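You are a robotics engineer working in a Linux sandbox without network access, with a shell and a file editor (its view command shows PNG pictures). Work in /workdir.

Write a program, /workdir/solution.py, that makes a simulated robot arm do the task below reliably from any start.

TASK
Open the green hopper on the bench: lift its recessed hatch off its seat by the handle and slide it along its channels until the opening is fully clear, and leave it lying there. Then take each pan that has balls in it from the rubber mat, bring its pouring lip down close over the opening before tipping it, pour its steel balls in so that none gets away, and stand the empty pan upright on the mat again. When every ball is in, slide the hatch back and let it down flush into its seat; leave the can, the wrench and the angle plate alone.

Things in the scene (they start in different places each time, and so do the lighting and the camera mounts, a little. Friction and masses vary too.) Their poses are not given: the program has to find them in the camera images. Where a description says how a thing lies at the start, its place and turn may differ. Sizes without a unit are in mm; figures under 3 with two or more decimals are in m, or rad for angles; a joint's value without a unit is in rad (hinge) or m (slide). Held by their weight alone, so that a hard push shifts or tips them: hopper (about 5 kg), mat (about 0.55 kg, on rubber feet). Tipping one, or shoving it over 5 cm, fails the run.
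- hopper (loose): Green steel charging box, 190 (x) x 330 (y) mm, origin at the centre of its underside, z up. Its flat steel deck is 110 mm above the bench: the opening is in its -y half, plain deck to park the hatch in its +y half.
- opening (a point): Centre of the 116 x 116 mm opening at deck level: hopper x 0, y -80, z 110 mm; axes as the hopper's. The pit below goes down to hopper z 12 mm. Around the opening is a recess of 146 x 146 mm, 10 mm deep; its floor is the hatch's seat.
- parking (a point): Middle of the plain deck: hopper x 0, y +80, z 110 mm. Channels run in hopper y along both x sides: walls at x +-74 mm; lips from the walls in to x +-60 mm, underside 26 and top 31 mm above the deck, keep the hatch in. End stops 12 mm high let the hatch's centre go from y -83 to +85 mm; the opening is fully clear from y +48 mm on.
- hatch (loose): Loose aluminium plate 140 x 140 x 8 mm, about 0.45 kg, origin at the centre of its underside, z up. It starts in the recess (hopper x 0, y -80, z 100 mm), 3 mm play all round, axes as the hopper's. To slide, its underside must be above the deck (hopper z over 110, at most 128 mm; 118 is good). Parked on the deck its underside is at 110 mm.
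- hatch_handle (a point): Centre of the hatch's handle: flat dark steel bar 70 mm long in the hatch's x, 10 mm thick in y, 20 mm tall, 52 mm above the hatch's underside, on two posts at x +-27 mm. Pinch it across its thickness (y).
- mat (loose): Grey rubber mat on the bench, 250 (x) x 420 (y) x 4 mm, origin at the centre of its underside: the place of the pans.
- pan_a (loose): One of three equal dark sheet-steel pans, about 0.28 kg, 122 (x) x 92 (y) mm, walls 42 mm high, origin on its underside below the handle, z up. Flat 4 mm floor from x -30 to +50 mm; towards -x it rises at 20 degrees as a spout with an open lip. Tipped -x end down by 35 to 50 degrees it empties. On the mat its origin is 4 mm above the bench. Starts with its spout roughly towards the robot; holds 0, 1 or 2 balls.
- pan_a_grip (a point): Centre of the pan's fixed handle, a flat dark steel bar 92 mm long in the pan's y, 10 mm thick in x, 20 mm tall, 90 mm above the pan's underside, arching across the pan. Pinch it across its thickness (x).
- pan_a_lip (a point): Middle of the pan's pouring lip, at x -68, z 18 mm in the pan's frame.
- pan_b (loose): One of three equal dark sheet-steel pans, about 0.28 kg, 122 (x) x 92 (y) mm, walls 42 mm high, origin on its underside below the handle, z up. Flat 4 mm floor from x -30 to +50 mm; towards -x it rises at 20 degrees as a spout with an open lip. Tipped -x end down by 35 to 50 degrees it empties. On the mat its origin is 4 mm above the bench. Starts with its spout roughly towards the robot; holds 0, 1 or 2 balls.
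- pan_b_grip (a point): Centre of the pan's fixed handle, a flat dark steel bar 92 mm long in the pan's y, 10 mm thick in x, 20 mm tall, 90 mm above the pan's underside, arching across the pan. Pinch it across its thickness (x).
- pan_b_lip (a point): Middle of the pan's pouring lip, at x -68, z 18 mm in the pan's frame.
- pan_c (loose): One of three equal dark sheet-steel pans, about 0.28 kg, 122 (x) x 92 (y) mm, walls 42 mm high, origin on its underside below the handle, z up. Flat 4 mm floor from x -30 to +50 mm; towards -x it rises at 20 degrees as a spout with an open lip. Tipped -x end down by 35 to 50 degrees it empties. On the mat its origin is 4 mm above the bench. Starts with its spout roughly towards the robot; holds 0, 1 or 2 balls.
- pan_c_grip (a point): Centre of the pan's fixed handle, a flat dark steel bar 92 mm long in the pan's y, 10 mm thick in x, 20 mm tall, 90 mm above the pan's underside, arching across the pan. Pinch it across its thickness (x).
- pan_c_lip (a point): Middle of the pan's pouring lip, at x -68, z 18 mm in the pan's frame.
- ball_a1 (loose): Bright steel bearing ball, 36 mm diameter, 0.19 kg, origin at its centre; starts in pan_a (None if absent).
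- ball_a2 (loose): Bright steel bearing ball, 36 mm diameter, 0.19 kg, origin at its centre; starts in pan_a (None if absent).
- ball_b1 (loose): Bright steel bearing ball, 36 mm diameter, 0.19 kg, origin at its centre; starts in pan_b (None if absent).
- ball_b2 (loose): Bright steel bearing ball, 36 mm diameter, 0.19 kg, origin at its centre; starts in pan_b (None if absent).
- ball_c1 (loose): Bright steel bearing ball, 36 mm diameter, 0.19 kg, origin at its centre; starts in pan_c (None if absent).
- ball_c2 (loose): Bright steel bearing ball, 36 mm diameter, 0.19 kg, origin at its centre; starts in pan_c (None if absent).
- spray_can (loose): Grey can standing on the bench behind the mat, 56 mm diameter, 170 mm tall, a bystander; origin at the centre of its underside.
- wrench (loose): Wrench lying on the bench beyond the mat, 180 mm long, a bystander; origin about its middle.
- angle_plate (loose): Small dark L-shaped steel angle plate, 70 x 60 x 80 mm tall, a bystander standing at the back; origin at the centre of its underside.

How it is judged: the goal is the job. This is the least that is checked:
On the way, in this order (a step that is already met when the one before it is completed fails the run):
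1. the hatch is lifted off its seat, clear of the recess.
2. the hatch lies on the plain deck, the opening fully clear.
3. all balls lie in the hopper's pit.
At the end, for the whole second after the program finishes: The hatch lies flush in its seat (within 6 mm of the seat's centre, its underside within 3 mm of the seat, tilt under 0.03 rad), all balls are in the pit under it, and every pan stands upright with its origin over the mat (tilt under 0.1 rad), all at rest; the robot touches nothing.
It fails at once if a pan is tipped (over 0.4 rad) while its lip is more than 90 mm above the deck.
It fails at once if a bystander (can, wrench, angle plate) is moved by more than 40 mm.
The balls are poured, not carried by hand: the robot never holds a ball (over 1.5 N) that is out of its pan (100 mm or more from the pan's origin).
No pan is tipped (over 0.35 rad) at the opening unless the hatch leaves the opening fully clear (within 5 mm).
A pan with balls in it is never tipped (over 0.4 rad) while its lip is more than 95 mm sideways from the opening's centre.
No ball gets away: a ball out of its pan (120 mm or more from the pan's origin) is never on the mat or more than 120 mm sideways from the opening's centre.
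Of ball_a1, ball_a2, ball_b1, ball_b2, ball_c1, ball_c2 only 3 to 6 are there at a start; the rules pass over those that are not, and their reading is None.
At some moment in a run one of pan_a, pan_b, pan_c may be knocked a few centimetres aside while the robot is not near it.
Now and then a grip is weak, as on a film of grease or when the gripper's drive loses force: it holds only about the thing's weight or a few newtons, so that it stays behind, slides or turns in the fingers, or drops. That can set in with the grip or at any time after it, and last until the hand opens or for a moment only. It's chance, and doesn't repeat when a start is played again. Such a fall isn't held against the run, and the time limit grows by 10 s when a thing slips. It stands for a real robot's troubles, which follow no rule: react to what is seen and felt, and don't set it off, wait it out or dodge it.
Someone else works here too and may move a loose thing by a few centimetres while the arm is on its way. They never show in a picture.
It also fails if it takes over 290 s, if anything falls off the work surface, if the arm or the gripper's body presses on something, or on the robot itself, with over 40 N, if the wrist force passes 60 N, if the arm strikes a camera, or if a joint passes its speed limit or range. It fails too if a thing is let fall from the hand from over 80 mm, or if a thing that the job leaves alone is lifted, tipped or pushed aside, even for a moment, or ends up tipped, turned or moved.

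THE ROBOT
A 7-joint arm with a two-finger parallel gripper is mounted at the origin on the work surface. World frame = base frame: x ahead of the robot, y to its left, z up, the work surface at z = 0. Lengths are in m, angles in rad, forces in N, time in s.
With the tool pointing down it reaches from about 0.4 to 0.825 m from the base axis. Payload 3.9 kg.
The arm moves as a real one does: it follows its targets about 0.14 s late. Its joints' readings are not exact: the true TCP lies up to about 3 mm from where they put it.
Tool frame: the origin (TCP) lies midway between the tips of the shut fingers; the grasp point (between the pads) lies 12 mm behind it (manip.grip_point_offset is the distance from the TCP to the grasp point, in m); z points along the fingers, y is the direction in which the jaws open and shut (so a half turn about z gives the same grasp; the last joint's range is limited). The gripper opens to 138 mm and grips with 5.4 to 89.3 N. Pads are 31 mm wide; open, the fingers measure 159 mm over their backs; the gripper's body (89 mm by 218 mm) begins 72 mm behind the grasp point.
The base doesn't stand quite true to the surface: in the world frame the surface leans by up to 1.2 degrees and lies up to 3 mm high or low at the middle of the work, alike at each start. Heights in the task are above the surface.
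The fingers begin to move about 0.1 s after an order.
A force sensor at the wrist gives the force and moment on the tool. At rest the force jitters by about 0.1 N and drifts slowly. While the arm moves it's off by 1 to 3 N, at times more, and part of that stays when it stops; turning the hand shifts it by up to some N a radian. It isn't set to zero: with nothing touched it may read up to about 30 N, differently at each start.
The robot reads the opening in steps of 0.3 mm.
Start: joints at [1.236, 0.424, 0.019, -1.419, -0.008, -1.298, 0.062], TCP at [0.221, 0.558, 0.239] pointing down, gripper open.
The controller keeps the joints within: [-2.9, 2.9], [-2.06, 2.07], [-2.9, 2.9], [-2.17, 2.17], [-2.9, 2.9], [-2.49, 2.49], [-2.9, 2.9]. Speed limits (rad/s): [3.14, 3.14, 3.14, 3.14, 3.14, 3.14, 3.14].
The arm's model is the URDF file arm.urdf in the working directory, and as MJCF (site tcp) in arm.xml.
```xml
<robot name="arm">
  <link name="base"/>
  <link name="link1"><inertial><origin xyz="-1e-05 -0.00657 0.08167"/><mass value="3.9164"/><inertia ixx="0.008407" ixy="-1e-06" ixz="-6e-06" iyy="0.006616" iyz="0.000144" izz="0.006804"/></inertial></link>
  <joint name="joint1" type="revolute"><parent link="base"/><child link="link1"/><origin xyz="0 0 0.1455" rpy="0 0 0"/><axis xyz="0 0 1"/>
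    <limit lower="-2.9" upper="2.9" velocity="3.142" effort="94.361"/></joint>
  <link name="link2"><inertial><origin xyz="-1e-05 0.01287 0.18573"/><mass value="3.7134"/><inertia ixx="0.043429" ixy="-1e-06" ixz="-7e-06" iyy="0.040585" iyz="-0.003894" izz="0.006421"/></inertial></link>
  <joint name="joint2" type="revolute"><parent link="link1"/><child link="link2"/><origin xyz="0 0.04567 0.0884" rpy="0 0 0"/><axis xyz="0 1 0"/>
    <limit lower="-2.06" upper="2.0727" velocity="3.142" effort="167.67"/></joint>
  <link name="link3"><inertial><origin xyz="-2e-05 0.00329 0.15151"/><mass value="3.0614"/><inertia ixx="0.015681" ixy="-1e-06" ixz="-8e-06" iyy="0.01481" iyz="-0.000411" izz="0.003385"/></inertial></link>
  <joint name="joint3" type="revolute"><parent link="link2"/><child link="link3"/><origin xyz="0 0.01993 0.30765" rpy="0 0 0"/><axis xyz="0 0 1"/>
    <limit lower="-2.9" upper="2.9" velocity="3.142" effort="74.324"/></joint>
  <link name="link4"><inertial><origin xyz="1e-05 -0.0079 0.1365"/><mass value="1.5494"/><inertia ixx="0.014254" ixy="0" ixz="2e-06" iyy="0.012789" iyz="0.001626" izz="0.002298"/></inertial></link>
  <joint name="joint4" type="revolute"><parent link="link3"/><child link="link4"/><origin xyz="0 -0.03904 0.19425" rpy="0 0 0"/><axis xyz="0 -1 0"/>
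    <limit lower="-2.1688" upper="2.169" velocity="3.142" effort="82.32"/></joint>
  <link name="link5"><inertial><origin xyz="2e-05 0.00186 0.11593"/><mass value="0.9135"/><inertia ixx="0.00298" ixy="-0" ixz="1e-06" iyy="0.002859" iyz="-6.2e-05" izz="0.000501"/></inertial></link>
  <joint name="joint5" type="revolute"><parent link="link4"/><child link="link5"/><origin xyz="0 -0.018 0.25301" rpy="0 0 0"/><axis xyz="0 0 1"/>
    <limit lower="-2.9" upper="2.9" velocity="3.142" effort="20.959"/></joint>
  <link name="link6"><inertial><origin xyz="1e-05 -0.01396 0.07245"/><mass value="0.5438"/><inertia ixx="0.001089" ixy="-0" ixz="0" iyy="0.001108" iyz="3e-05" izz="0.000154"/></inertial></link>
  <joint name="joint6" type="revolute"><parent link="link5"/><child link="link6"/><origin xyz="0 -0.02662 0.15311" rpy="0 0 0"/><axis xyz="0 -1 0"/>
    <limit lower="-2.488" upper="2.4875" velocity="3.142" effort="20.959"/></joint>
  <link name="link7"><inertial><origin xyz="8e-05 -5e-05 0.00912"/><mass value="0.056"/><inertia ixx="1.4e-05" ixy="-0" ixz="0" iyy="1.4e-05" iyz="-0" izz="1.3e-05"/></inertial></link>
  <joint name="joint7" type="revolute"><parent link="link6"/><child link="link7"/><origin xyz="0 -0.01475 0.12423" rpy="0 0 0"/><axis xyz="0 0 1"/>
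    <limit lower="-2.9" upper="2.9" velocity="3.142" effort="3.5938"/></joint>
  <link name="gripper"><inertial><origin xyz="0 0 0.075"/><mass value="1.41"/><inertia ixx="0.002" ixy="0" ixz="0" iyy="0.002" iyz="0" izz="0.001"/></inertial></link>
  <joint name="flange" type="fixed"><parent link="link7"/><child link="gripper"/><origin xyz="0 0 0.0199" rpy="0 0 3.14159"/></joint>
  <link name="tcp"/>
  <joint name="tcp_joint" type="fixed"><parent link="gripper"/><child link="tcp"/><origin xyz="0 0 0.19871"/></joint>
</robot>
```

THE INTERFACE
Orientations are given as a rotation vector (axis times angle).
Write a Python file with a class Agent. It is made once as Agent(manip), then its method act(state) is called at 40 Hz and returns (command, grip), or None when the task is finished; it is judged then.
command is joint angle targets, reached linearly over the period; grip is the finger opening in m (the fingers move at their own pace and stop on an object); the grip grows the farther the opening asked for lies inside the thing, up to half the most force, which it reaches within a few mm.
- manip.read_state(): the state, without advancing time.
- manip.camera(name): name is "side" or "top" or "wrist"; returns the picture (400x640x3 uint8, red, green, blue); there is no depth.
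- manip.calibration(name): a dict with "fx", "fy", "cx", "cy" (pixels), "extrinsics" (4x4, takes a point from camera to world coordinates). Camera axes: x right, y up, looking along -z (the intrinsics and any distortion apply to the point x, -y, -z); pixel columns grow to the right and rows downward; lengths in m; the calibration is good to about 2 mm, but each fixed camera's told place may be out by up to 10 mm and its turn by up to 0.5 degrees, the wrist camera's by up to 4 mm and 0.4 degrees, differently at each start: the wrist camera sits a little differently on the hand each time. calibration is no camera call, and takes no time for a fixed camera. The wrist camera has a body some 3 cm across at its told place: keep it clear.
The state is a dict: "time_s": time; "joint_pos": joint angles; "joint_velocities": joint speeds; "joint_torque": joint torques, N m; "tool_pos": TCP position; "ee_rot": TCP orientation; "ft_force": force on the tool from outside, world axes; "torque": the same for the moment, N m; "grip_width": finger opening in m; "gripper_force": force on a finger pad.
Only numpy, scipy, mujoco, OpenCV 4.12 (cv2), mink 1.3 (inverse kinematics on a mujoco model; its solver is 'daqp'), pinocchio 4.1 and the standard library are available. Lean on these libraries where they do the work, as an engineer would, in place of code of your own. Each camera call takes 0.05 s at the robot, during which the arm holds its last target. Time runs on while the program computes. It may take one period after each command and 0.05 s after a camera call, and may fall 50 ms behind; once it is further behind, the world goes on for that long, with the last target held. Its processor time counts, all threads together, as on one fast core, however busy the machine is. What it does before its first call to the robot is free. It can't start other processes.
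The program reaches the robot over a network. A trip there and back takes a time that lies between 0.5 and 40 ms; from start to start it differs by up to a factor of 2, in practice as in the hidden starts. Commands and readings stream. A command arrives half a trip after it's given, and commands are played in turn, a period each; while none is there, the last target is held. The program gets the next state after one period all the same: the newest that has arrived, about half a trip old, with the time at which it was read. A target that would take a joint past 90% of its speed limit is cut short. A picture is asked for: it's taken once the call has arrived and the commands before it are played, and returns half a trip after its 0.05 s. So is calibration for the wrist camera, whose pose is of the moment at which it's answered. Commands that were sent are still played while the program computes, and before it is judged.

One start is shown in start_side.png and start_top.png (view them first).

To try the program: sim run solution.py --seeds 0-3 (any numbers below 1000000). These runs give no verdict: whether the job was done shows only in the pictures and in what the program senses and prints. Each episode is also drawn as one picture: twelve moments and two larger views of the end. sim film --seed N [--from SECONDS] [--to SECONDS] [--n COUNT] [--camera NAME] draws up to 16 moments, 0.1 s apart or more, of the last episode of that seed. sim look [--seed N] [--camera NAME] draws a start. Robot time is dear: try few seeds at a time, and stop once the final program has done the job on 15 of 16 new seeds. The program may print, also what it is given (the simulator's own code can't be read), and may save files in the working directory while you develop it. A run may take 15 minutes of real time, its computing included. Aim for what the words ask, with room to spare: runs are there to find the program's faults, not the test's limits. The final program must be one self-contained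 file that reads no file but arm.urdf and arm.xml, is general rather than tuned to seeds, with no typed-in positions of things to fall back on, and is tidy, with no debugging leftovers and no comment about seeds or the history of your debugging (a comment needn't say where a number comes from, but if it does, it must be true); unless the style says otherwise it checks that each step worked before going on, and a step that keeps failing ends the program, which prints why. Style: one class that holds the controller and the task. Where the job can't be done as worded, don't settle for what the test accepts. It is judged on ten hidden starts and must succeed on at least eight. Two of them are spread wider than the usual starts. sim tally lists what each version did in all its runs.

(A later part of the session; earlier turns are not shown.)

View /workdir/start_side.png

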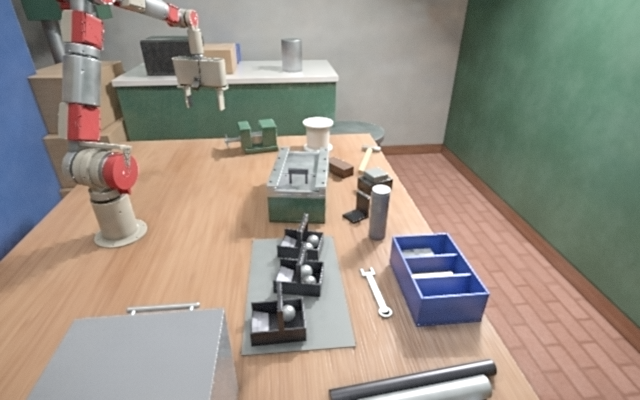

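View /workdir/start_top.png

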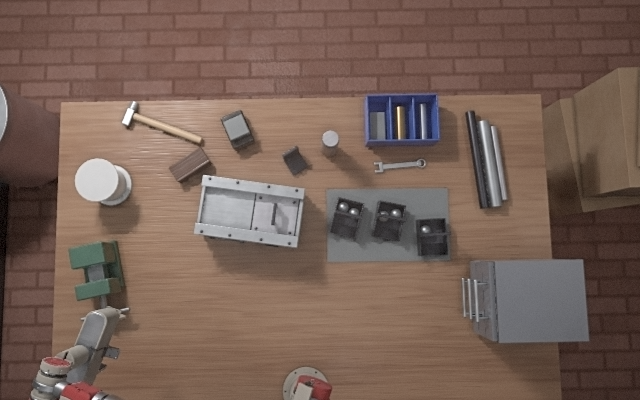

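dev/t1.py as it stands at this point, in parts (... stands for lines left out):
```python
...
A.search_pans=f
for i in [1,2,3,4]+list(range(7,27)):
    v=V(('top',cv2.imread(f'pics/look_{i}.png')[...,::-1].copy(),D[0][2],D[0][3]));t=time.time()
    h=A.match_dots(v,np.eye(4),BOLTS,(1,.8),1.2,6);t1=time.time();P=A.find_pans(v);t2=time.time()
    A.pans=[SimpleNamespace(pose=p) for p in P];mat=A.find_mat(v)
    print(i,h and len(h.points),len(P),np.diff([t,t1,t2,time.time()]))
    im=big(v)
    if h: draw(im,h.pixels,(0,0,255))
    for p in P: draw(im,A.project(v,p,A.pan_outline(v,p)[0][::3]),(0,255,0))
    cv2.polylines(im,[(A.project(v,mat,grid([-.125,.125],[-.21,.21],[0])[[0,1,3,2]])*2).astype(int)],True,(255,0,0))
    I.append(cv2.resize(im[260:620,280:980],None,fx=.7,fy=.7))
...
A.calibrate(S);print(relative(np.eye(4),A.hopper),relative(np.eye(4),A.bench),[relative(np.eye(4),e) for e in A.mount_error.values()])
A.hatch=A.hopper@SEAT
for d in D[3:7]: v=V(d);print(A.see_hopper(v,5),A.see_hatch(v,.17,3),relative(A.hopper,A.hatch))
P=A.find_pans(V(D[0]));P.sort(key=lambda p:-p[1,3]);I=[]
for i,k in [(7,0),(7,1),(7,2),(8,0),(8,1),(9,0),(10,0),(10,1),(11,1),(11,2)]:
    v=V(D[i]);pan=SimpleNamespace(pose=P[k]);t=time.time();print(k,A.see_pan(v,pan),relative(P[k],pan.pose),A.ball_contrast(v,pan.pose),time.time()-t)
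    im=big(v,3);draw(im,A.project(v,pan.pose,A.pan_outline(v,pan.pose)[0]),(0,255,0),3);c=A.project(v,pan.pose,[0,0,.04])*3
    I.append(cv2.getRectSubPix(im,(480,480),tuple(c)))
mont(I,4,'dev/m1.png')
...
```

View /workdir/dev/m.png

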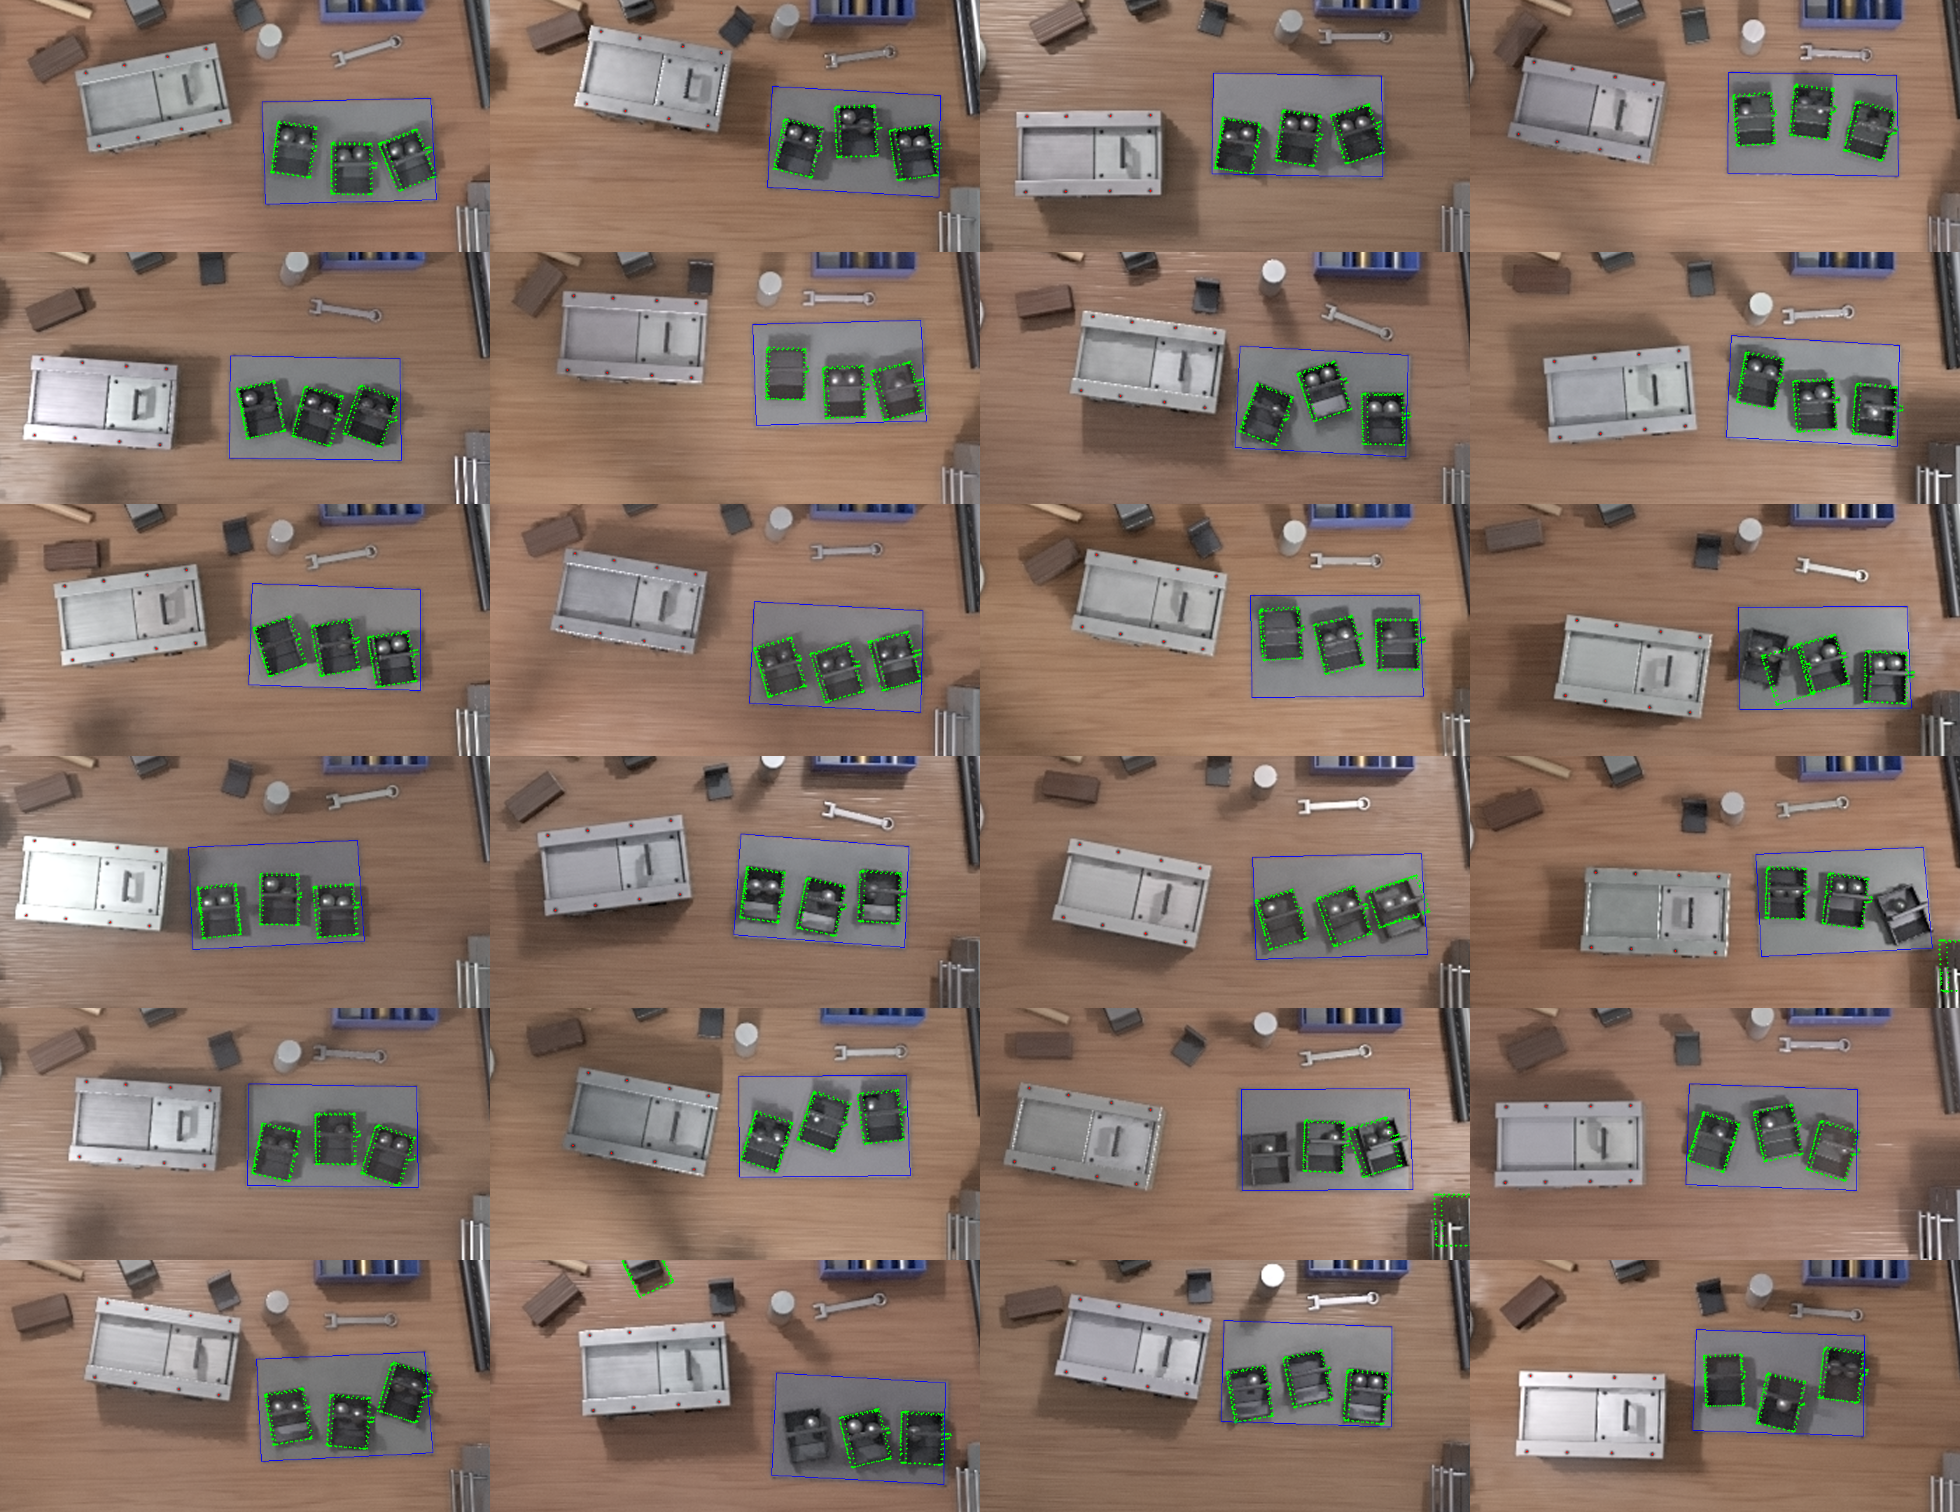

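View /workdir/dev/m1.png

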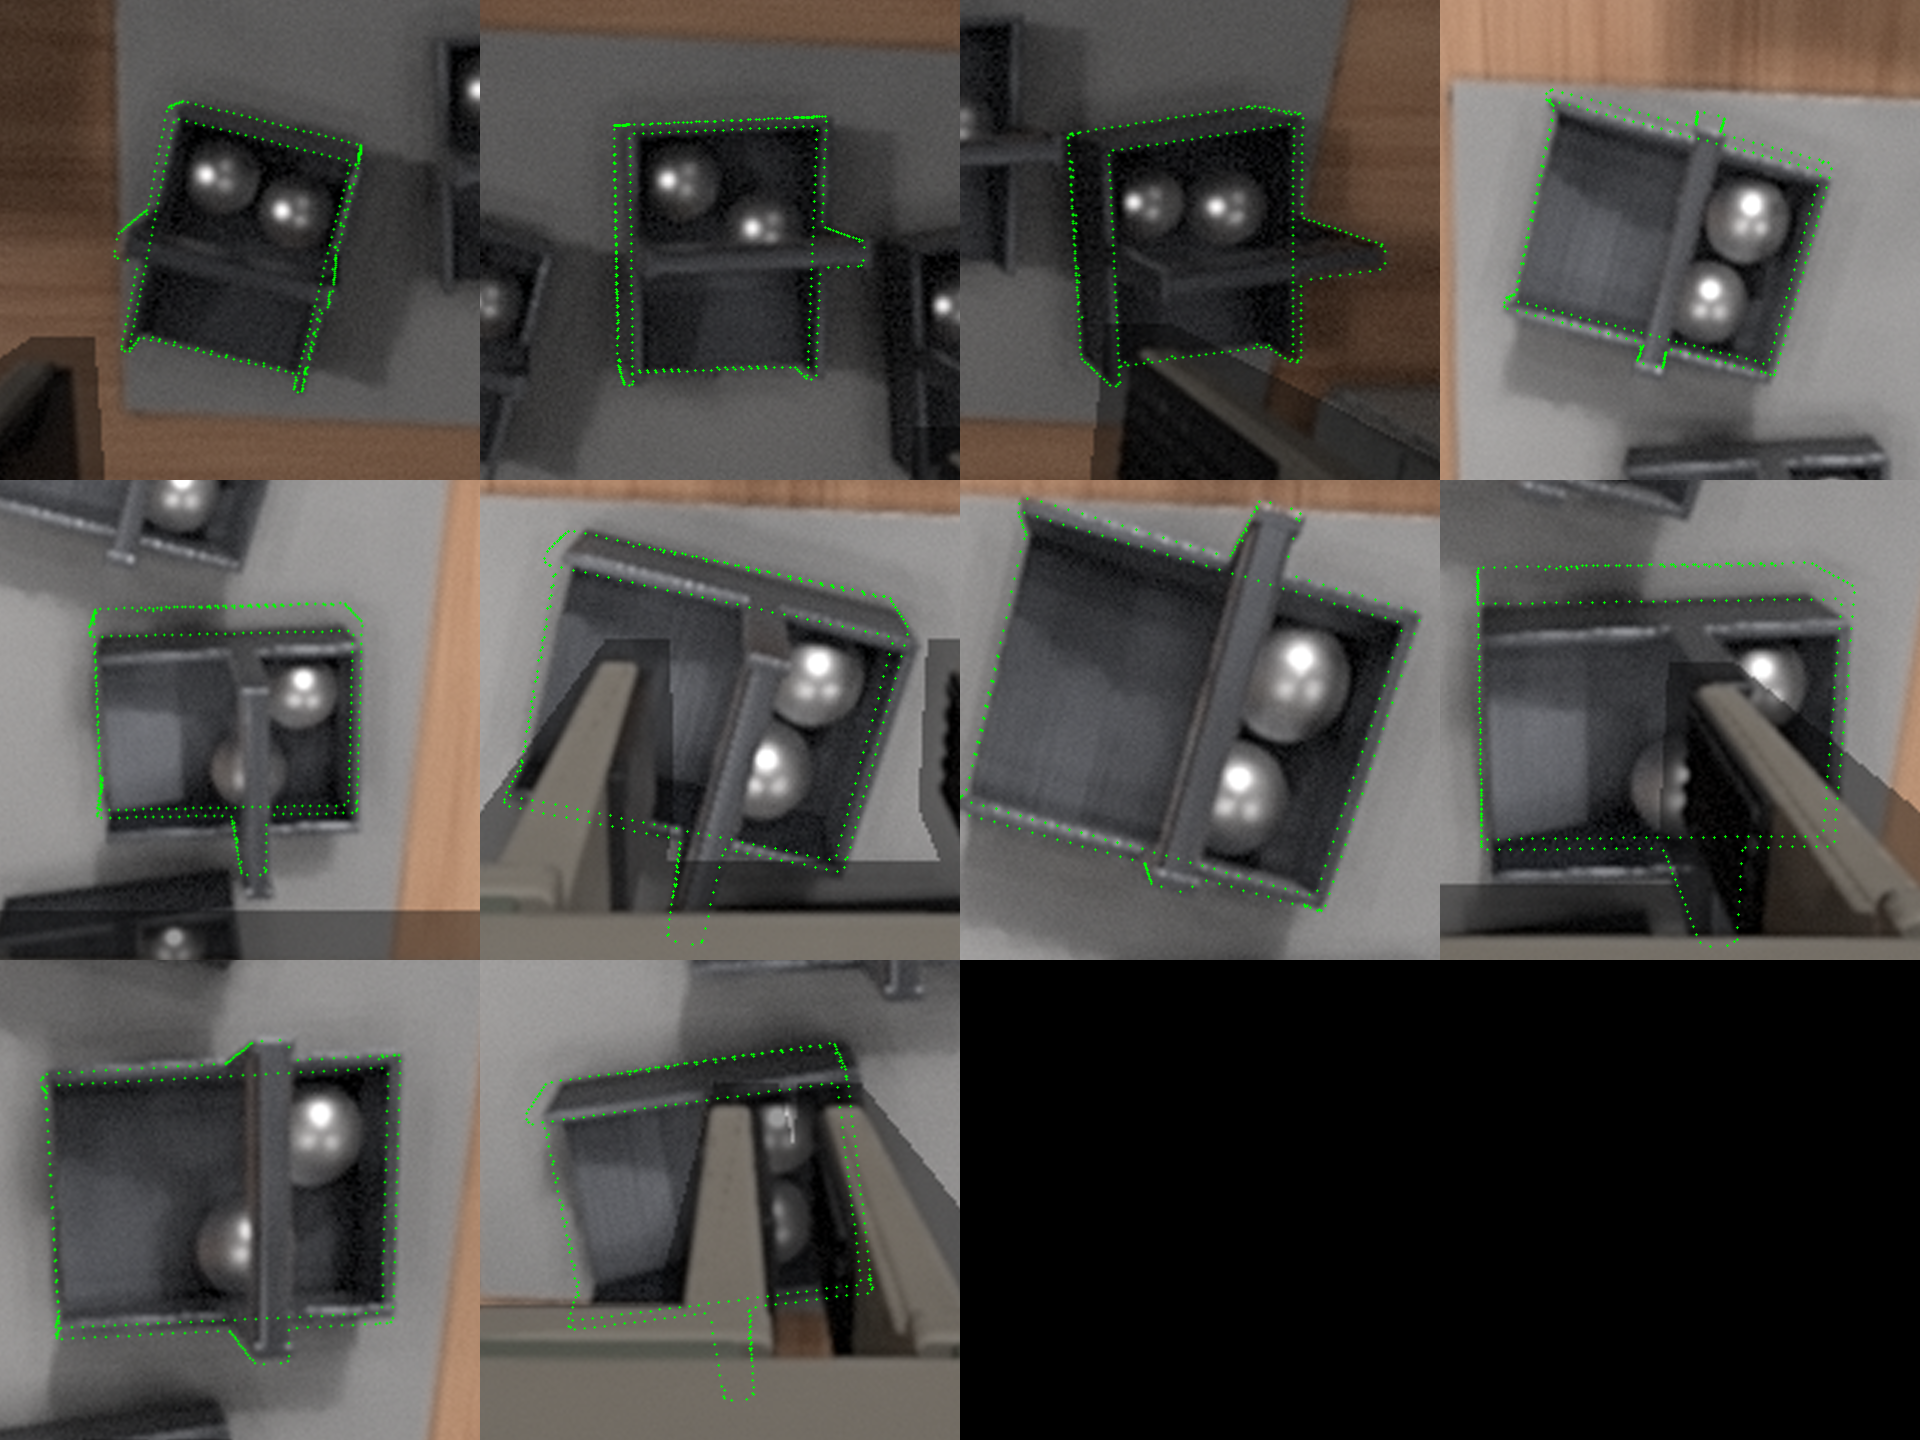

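```bash
cd /workdir; cat > dev/ed.py <<'E'
import re
class Ed:
    def __init__(s): s.t=open('/workdir/solution.py').read()
    def sub(s,a,b):
        assert s.t.count(a)==1,(s.t.count(a),a); s.t=s.t.replace(a,b)
    def meth(s,name,new):
        m=re.search(r'(    @staticmethod\n)?    def '+name+r'\(.*?\n(?=\n    (def |@|# --)|\Z)',s.t,re.S); assert m,name
        s.t=s.t[:m.start()]+new.lstrip('\n')+s.t[m.end()+(0 if new else 1):]
    def save(s): open('/workdir/solution.py','w').write(s.t)
E
cat > dev/e1.py <<'E'
from ed import Ed
e=Ed()
e.sub('PAN_LIP = pose','PAN_BAR_TOP = np.c_[np.clip(PAN_RIM[:, 0], -0.005, 0.005), PAN_RIM[:, 1], np.full(4, 0.1)]\nPAN_LIP = pose')
e.meth('pan_outline','''
    def pan_outline(self, view, place, spacing):
        """Edge points of a pan, their normals, and which of these surely lead from dark to light."""
        silhouette = np.zeros_like(view.clear)
        for part in self.project(view, place, PAN_PARTS):
            self.fill_hull(silhouette, part, 1)
        points, normals = self.edge_normals(view, place, PAN_EDGES, spacing)
        pixels = self.project(view, place, points)
        side = (self.read(silhouette, pixels - 1.3 * normals, 0).astype(int)
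                - self.read(silhouette, pixels + 1.3 * normals, 0))
        on_top = np.isclose(points[:, 2:], [PAN_RIM[0, 2], PAN_BAR_TOP[0, 2]]).any(1)
        keep = (side != 0) & ~on_top
        groups = [(points[keep], (normals * side[:, None])[keep], True)]
        for corners, signed in [(PAN_INNER_RIM, True), (PAN_RIM, False), (PAN_BAR_TOP[[0, 1, 2, 3, 0]], False)]:
            groups.append((*self.edge_normals(view, place, list(zip(corners, corners[1:])), spacing), signed))
        return (np.vstack([group[0] for group in groups]), np.vstack([group[1] for group in groups]),
                np.concatenate([np.full(len(group[0]), group[2]) for group in groups]))
''')
e.meth('sample_edges','''
    @staticmethod
    def sample_edges(edges, spacing):
        """Points along line segments, and for each a point a little further on."""
        starts, ends = np.swapaxes(edges, 0, 1)
        counts = np.round(np.linalg.norm(ends - starts, axis=1) / spacing).astype(int)
        shares = np.concatenate([(np.arange(count) + 0.5) / max(count, 1) for count in counts])[:, None]
        starts, spans = np.repeat(starts, counts, 0), np.repeat(ends - starts, counts, 0)
        return starts + shares * spans, starts + (shares + 0.01) * spans
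''')
e.meth('edge_score','''
    def outline_score(self, view, slopes, place, outline, shifts=np.zeros((1, 3))):
        """How well the outline lies on the picture's edges, for each shift in the pan's frame."""
        points, normals, signed = outline
        pixels = self.project(view, place, shifts[:, None] + points)
        across = sum(self.read(slopes[n], pixels) * normals[:, n] for n in range(2))
        return np.where(signed, across, 0.7 * np.abs(across)).mean(1)
''')
e.meth('search_pans','''
    def search_pans(self, view, frame, spots, turns, count):
        """The best `count` pan poses and their scores, from the given spots and turns in `frame`."""
        on_mat = self.project(view, self.mat, grid(*np.linspace(-MAT_HALF, MAT_HALF, 30).T, [0]))
        shades = self.read(view.shade, on_mat[self.read(view.clear, on_mat, 0) > 0])
        mat_shade = np.percentile(shades if len(shades) > 50 else view.shade, 70)
        darkness = np.clip((mat_shade - view.shade) / 0.5, 0, 1)
        darkness = cv2.blur(np.where(view.clear, darkness, 0.5), (3, 3))
        inside = grid(np.linspace(-0.062, 0.046, 7), np.linspace(-0.037, 0.037, 5), [0.035])
        slopes = self.slopes(view, 2.5 if view.name == "wrist" else 1.0)

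        def dark_share(place, shifts=np.zeros((1, 3))):
            return self.read(darkness, self.project(view, place, shifts[:, None] + inside), 0).mean(1)

        scores, middle = [], spots.mean(0)
        for turn in turns:
            place, shifts = frame @ pose(*middle, rz=turn), apply(pose(rz=-turn), spots - middle)
            rim = self.edge_normals(view, place, [*zip(PAN_RIM, PAN_RIM[1:]), PAN_LIP_EDGE], 0.014)
            scores.append(dark_share(place, shifts) + self.outline_score(view, slopes, place, (*rim, True), shifts))
        scores, found, sharp = np.array(scores), [], self.slopes(view, 1.0 if view.name == "wrist" else 0.6)
        for _ in range(count):
            turn, spot = np.unravel_index(scores.argmax(), scores.shape)
            place, score = self.fit_pan(view, sharp, frame @ pose(*spots[spot], rz=turns[turn]))
            found.append((place, (2 * score + dark_share(place)[0]) / 3))
            scores[:, np.linalg.norm(spots - spots[spot], axis=1) < 0.03] = -1
        return sorted(found, key=lambda fit: -fit[1])
''')
e.meth('fit_pan','''
    def fit_pan(self, view, slopes, place):
        """Refine a pan's pose on its outline; returns the pose and the outline's score."""
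        outline = self.pan_outline(view, place, 0.008)
        span = np.arange(-0.012, 0.0121, 0.002)
        shifts, turns = grid(span, span, [0]), np.arange(-0.12, 0.121, 0.04)
        scores = np.array([self.outline_score(view, slopes, place @ pose(rz=turn), outline, shifts)
                           for turn in turns])
        turn, shift = np.unravel_index(scores.argmax(), scores.shape)
        place = place @ pose(rz=turns[turn]) @ pose(*shifts[shift])

        def moved(step):
            return place @ pose(0.001 * step[0], 0.001 * step[1], rz=0.02 * step[2])

        best = minimize(lambda step: -self.outline_score(view, slopes, moved(step), outline)[0],
                        np.zeros(3), method="Nelder-Mead",
                        options={"initial_simplex": np.eye(4, 3), "xatol": 0.2, "fatol": 0.002})
        in_sight = self.read(view.clear, self.project(view, place, outline[0]), 0).mean()
        return moved(best.x), -best.fun / max(in_sight, 0.5)
''')
e.meth('find_pans','''
    def find_pans(self, view):
        """Poses of up to three pans that stand on the mat, spouts roughly towards the robot."""
        spots = grid(*(np.arange(-half, half, 0.007) for half in MAT_HALF + 0.02), [0])
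        places = []
        for place, score in self.search_pans(view, self.mat, spots, np.arange(-0.9, 0.91, 0.12), 8):
            if score > PAN_SEEN and self.apart(place, places):
                places.append(place)
        return places[:3]
''')
e.meth('find_mat','''
    def find_mat(self, view):
        """Pose of the mat's top: the grey rectangle of its size within the arm's reach."""
        step, half, border = 0.004, np.array([0.55, 0.9]), 5
        template = np.pad(np.ones(np.round(2 * MAT_HALF[::-1] / step).astype(int) + 1, np.float32),
                          border, constant_values=-1)
        grey, options = self.greyness(view) - 0.5, []
        self.fill_hull(grey, self.project(view, self.hopper, HOPPER_CORNERS), -0.5)
        for turn in np.arange(-0.4, 0.41, 0.02):
            frame = self.bench @ pose(0.5, 0, MAT_THICKNESS, rz=turn)
            scores = cv2.matchTemplate(self.flatten(view, grey, frame, half, step), template, cv2.TM_CCORR).T
            centres = (grid(*map(np.arange, scores.shape)) + border) * step - half + MAT_HALF
            reachable = np.linalg.norm(centres @ frame[:2, :2].T + frame[:2, 3], axis=1) < 0.76
            best = np.argmax(scores.ravel() * reachable)
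            options.append((scores.flat[best], frame @ pose(*centres[best])))
        return max(options, key=lambda option: option[0])[1]
''')
e.sub('SCREWS =','HOPPER_CORNERS = grid([-0.095, 0.095], [-0.165, 0.165], [0, 0.141])\nSCREWS =')
e.sub('''        self.mat = self.find_mat(top)
''','')
e.sub('''        places = self.find_pans(top)
''','''        self.mat = self.find_mat(top)
        places = self.find_pans(top)
''')
e.sub('CLEAR_ROWS = 292','CLEAR_ROWS = 297')
e.save()
E
python3 dev/e1.py; sed -i 's/t1=time.time();P=/A.hopper=h.pose;A.mat=mat=A.find_mat(v);t1=time.time();P=/; s/;mat=A.find_mat(v)$//; s/A.pan_outline(v,p)/A.pan_outline(v,p,.004)/; s/A.pan_outline(v,pan.pose)/A.pan_outline(v,pan.pose,.005)/; s/^P=A.find_pans/A.mat=A.find_mat(V(D[0]));P=A.find_pans/' dev/t1.py; python3 dev/t1.py
```

View /workdir/dev/m.png

View /workdir/dev/m1.png

```text
[0.6032 0.5973 0.591 ] 1 8 3 [0.4309 0.7233 0.    ]
[0.6477 0.6263 0.6032] 2 8 3 [0.6028 0.6175 0.    ]
[0.6842 0.6778 0.6556] 3 8 3 [0.405  0.5548 0.    ]
[0.6508 0.6314 0.6076] 4 8 3 [0.4031 0.5242 0.    ]
[0.6797 0.6308 0.6265] 7 8 3 [0.4859 0.8079 0.    ]
[0.6031 0.6017 0.5982] 8 8 3 [0.5269 0.8975 0.    ]
[0.6534 0.6501 0.5253] 9 8 3 [0.5936 0.9168 0.    ]
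[0.6492 0.6418 0.6253] 10 8 3 [0.6629 0.7924 0.    ]
[0.6612 0.6511 0.6417] 11 8 3 [0.4399 0.6891 0.    ]
[0.5759 0.5518 0.547 ] 12 8 3 [0.4111 0.7408 0.    ]
[0.626  0.5708 0.5211] 13 8 3 [0.5653 0.9381 0.    ]
[0.618  0.585  0.5526 0.4368] 14 8 3 [0.6978 0.7877 0.    ]
[0.5899 0.5703 0.463 ] 15 8 3 [0.3549 0.5431 0.    ]
[0.5811 0.559  0.516 ] 16 8 3 [0.4577 0.8598 0.    ]
[0.5781 0.5574 0.5142] 17 8 3 [0.5108 0.9303 0.    ]
[0.6407 0.6256 0.5461 0.4221] 18 8 3 [0.7661 0.9333 0.    ]
[0.614  0.5918 0.5722] 19 8 3 [0.3881 0.6057 0.    ]
[0.6603 0.6551 0.655 ] 20 8 3 [0.4336 0.717  0.    ]
[0.5828 0.5498 0.5288] 21 8 3 [0.6422 0.8627 0.    ]
[0.5625 0.4827 0.458 ] 22 8 3 [0.3606 0.9618 0.    ]
[0.664  0.6189 0.5512] 23 8 3 [0.5843 0.9417 0.    ]
[0.6215 0.569  0.5495] 24 8 3 [0.5885 0.9775 0.    ]
[0.5559 0.5377 0.5055] 25 8 3 [0.7336 0.9184 0.    ]
[0.6746 0.6397 0.6364 0.3919] 26 8 3 [0.5675 0.9626 0.    ]
7 [ 0.653   0.1562  0.      0.      0.     -0.1634]
6 [ 0.6552  0.1545  0.      0.      0.     -0.1671]
7 [ 0.6544  0.1591  0.      0.      0.     -0.1641]
7 [ 0.653   0.1558  0.      0.      0.     -0.1666]
[ 0.6571  0.1546 -0.0023 -0.0126 -0.0122 -0.1668] [ 0.0001 -0.0001 -0.0074 -0.0135 -0.0111 -0.    ] [array([-0.0003,  0.0027,  0.0014,  0.    ,  0.0003, -0.0024]), array([-0.0006, -0.0039, -0.0024, -0.0054, -0.0007, -0.0016])]
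True True [ 0.     -0.0786  0.1016  0.0253  0.0001 -0.0012]
True False [ 0.     -0.0786  0.1016  0.0253  0.0001 -0.0012]
True True [ 0.     -0.0793  0.1003  0.0116 -0.     -0.0039]
True True [ 0.0003 -0.0786  0.1004  0.0199  0.      0.0002]
[0.6486 0.6157 0.5921] [0.5892] 0 True [ 0.0056  0.0044  0.     -0.     -0.     -0.0165] 0.7434074878692627 0.18088960647583008
[0.5789] 1 True [ 0.0048 -0.0008  0.     -0.     -0.      0.0094] 0.6985538005828857 0.22547698020935059
[0.6743] 2 True [ 0.0052  0.0001 -0.     -0.     -0.      0.0195] 0.7052383422851562 0.17992186546325684
[0.5564] 0 True [ 0.0059  0.0047  0.      0.     -0.     -0.005 ] 0.6537909507751465 0.16142940521240234
[0.6645] 1 True [ 0.0025  0.0004  0.     -0.     -0.      0.0121] 0.5454630851745605 0.17398786544799805
[0.6673] 0 True [ 0.0021  0.004   0.     -0.     -0.     -0.0216] 0.5650558471679688 0.15548992156982422
[0.6212] 0 True [ 0.0029  0.004   0.      0.     -0.     -0.0234] 0.6370735168457031 0.13605427742004395
[0.6608] 1 True [ 0.0017 -0.0008  0.     -0.     -0.     -0.0137] 0.5980696678161621 0.17248964309692383
[0.6348] 1 True [ 0.0031 -0.0017  0.     -0.     -0.     -0.0082] 0.6496214866638184 0.1557903289794922
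[0.6131] 2 True [ 0.0047  0.0003  0.      0.     -0.      0.023 ] 0.47860193252563477 0.16592097282409668
cab [ 0.4255 -0.5799  0.2066] [ 0.4213 -0.5805  0.2068]
```

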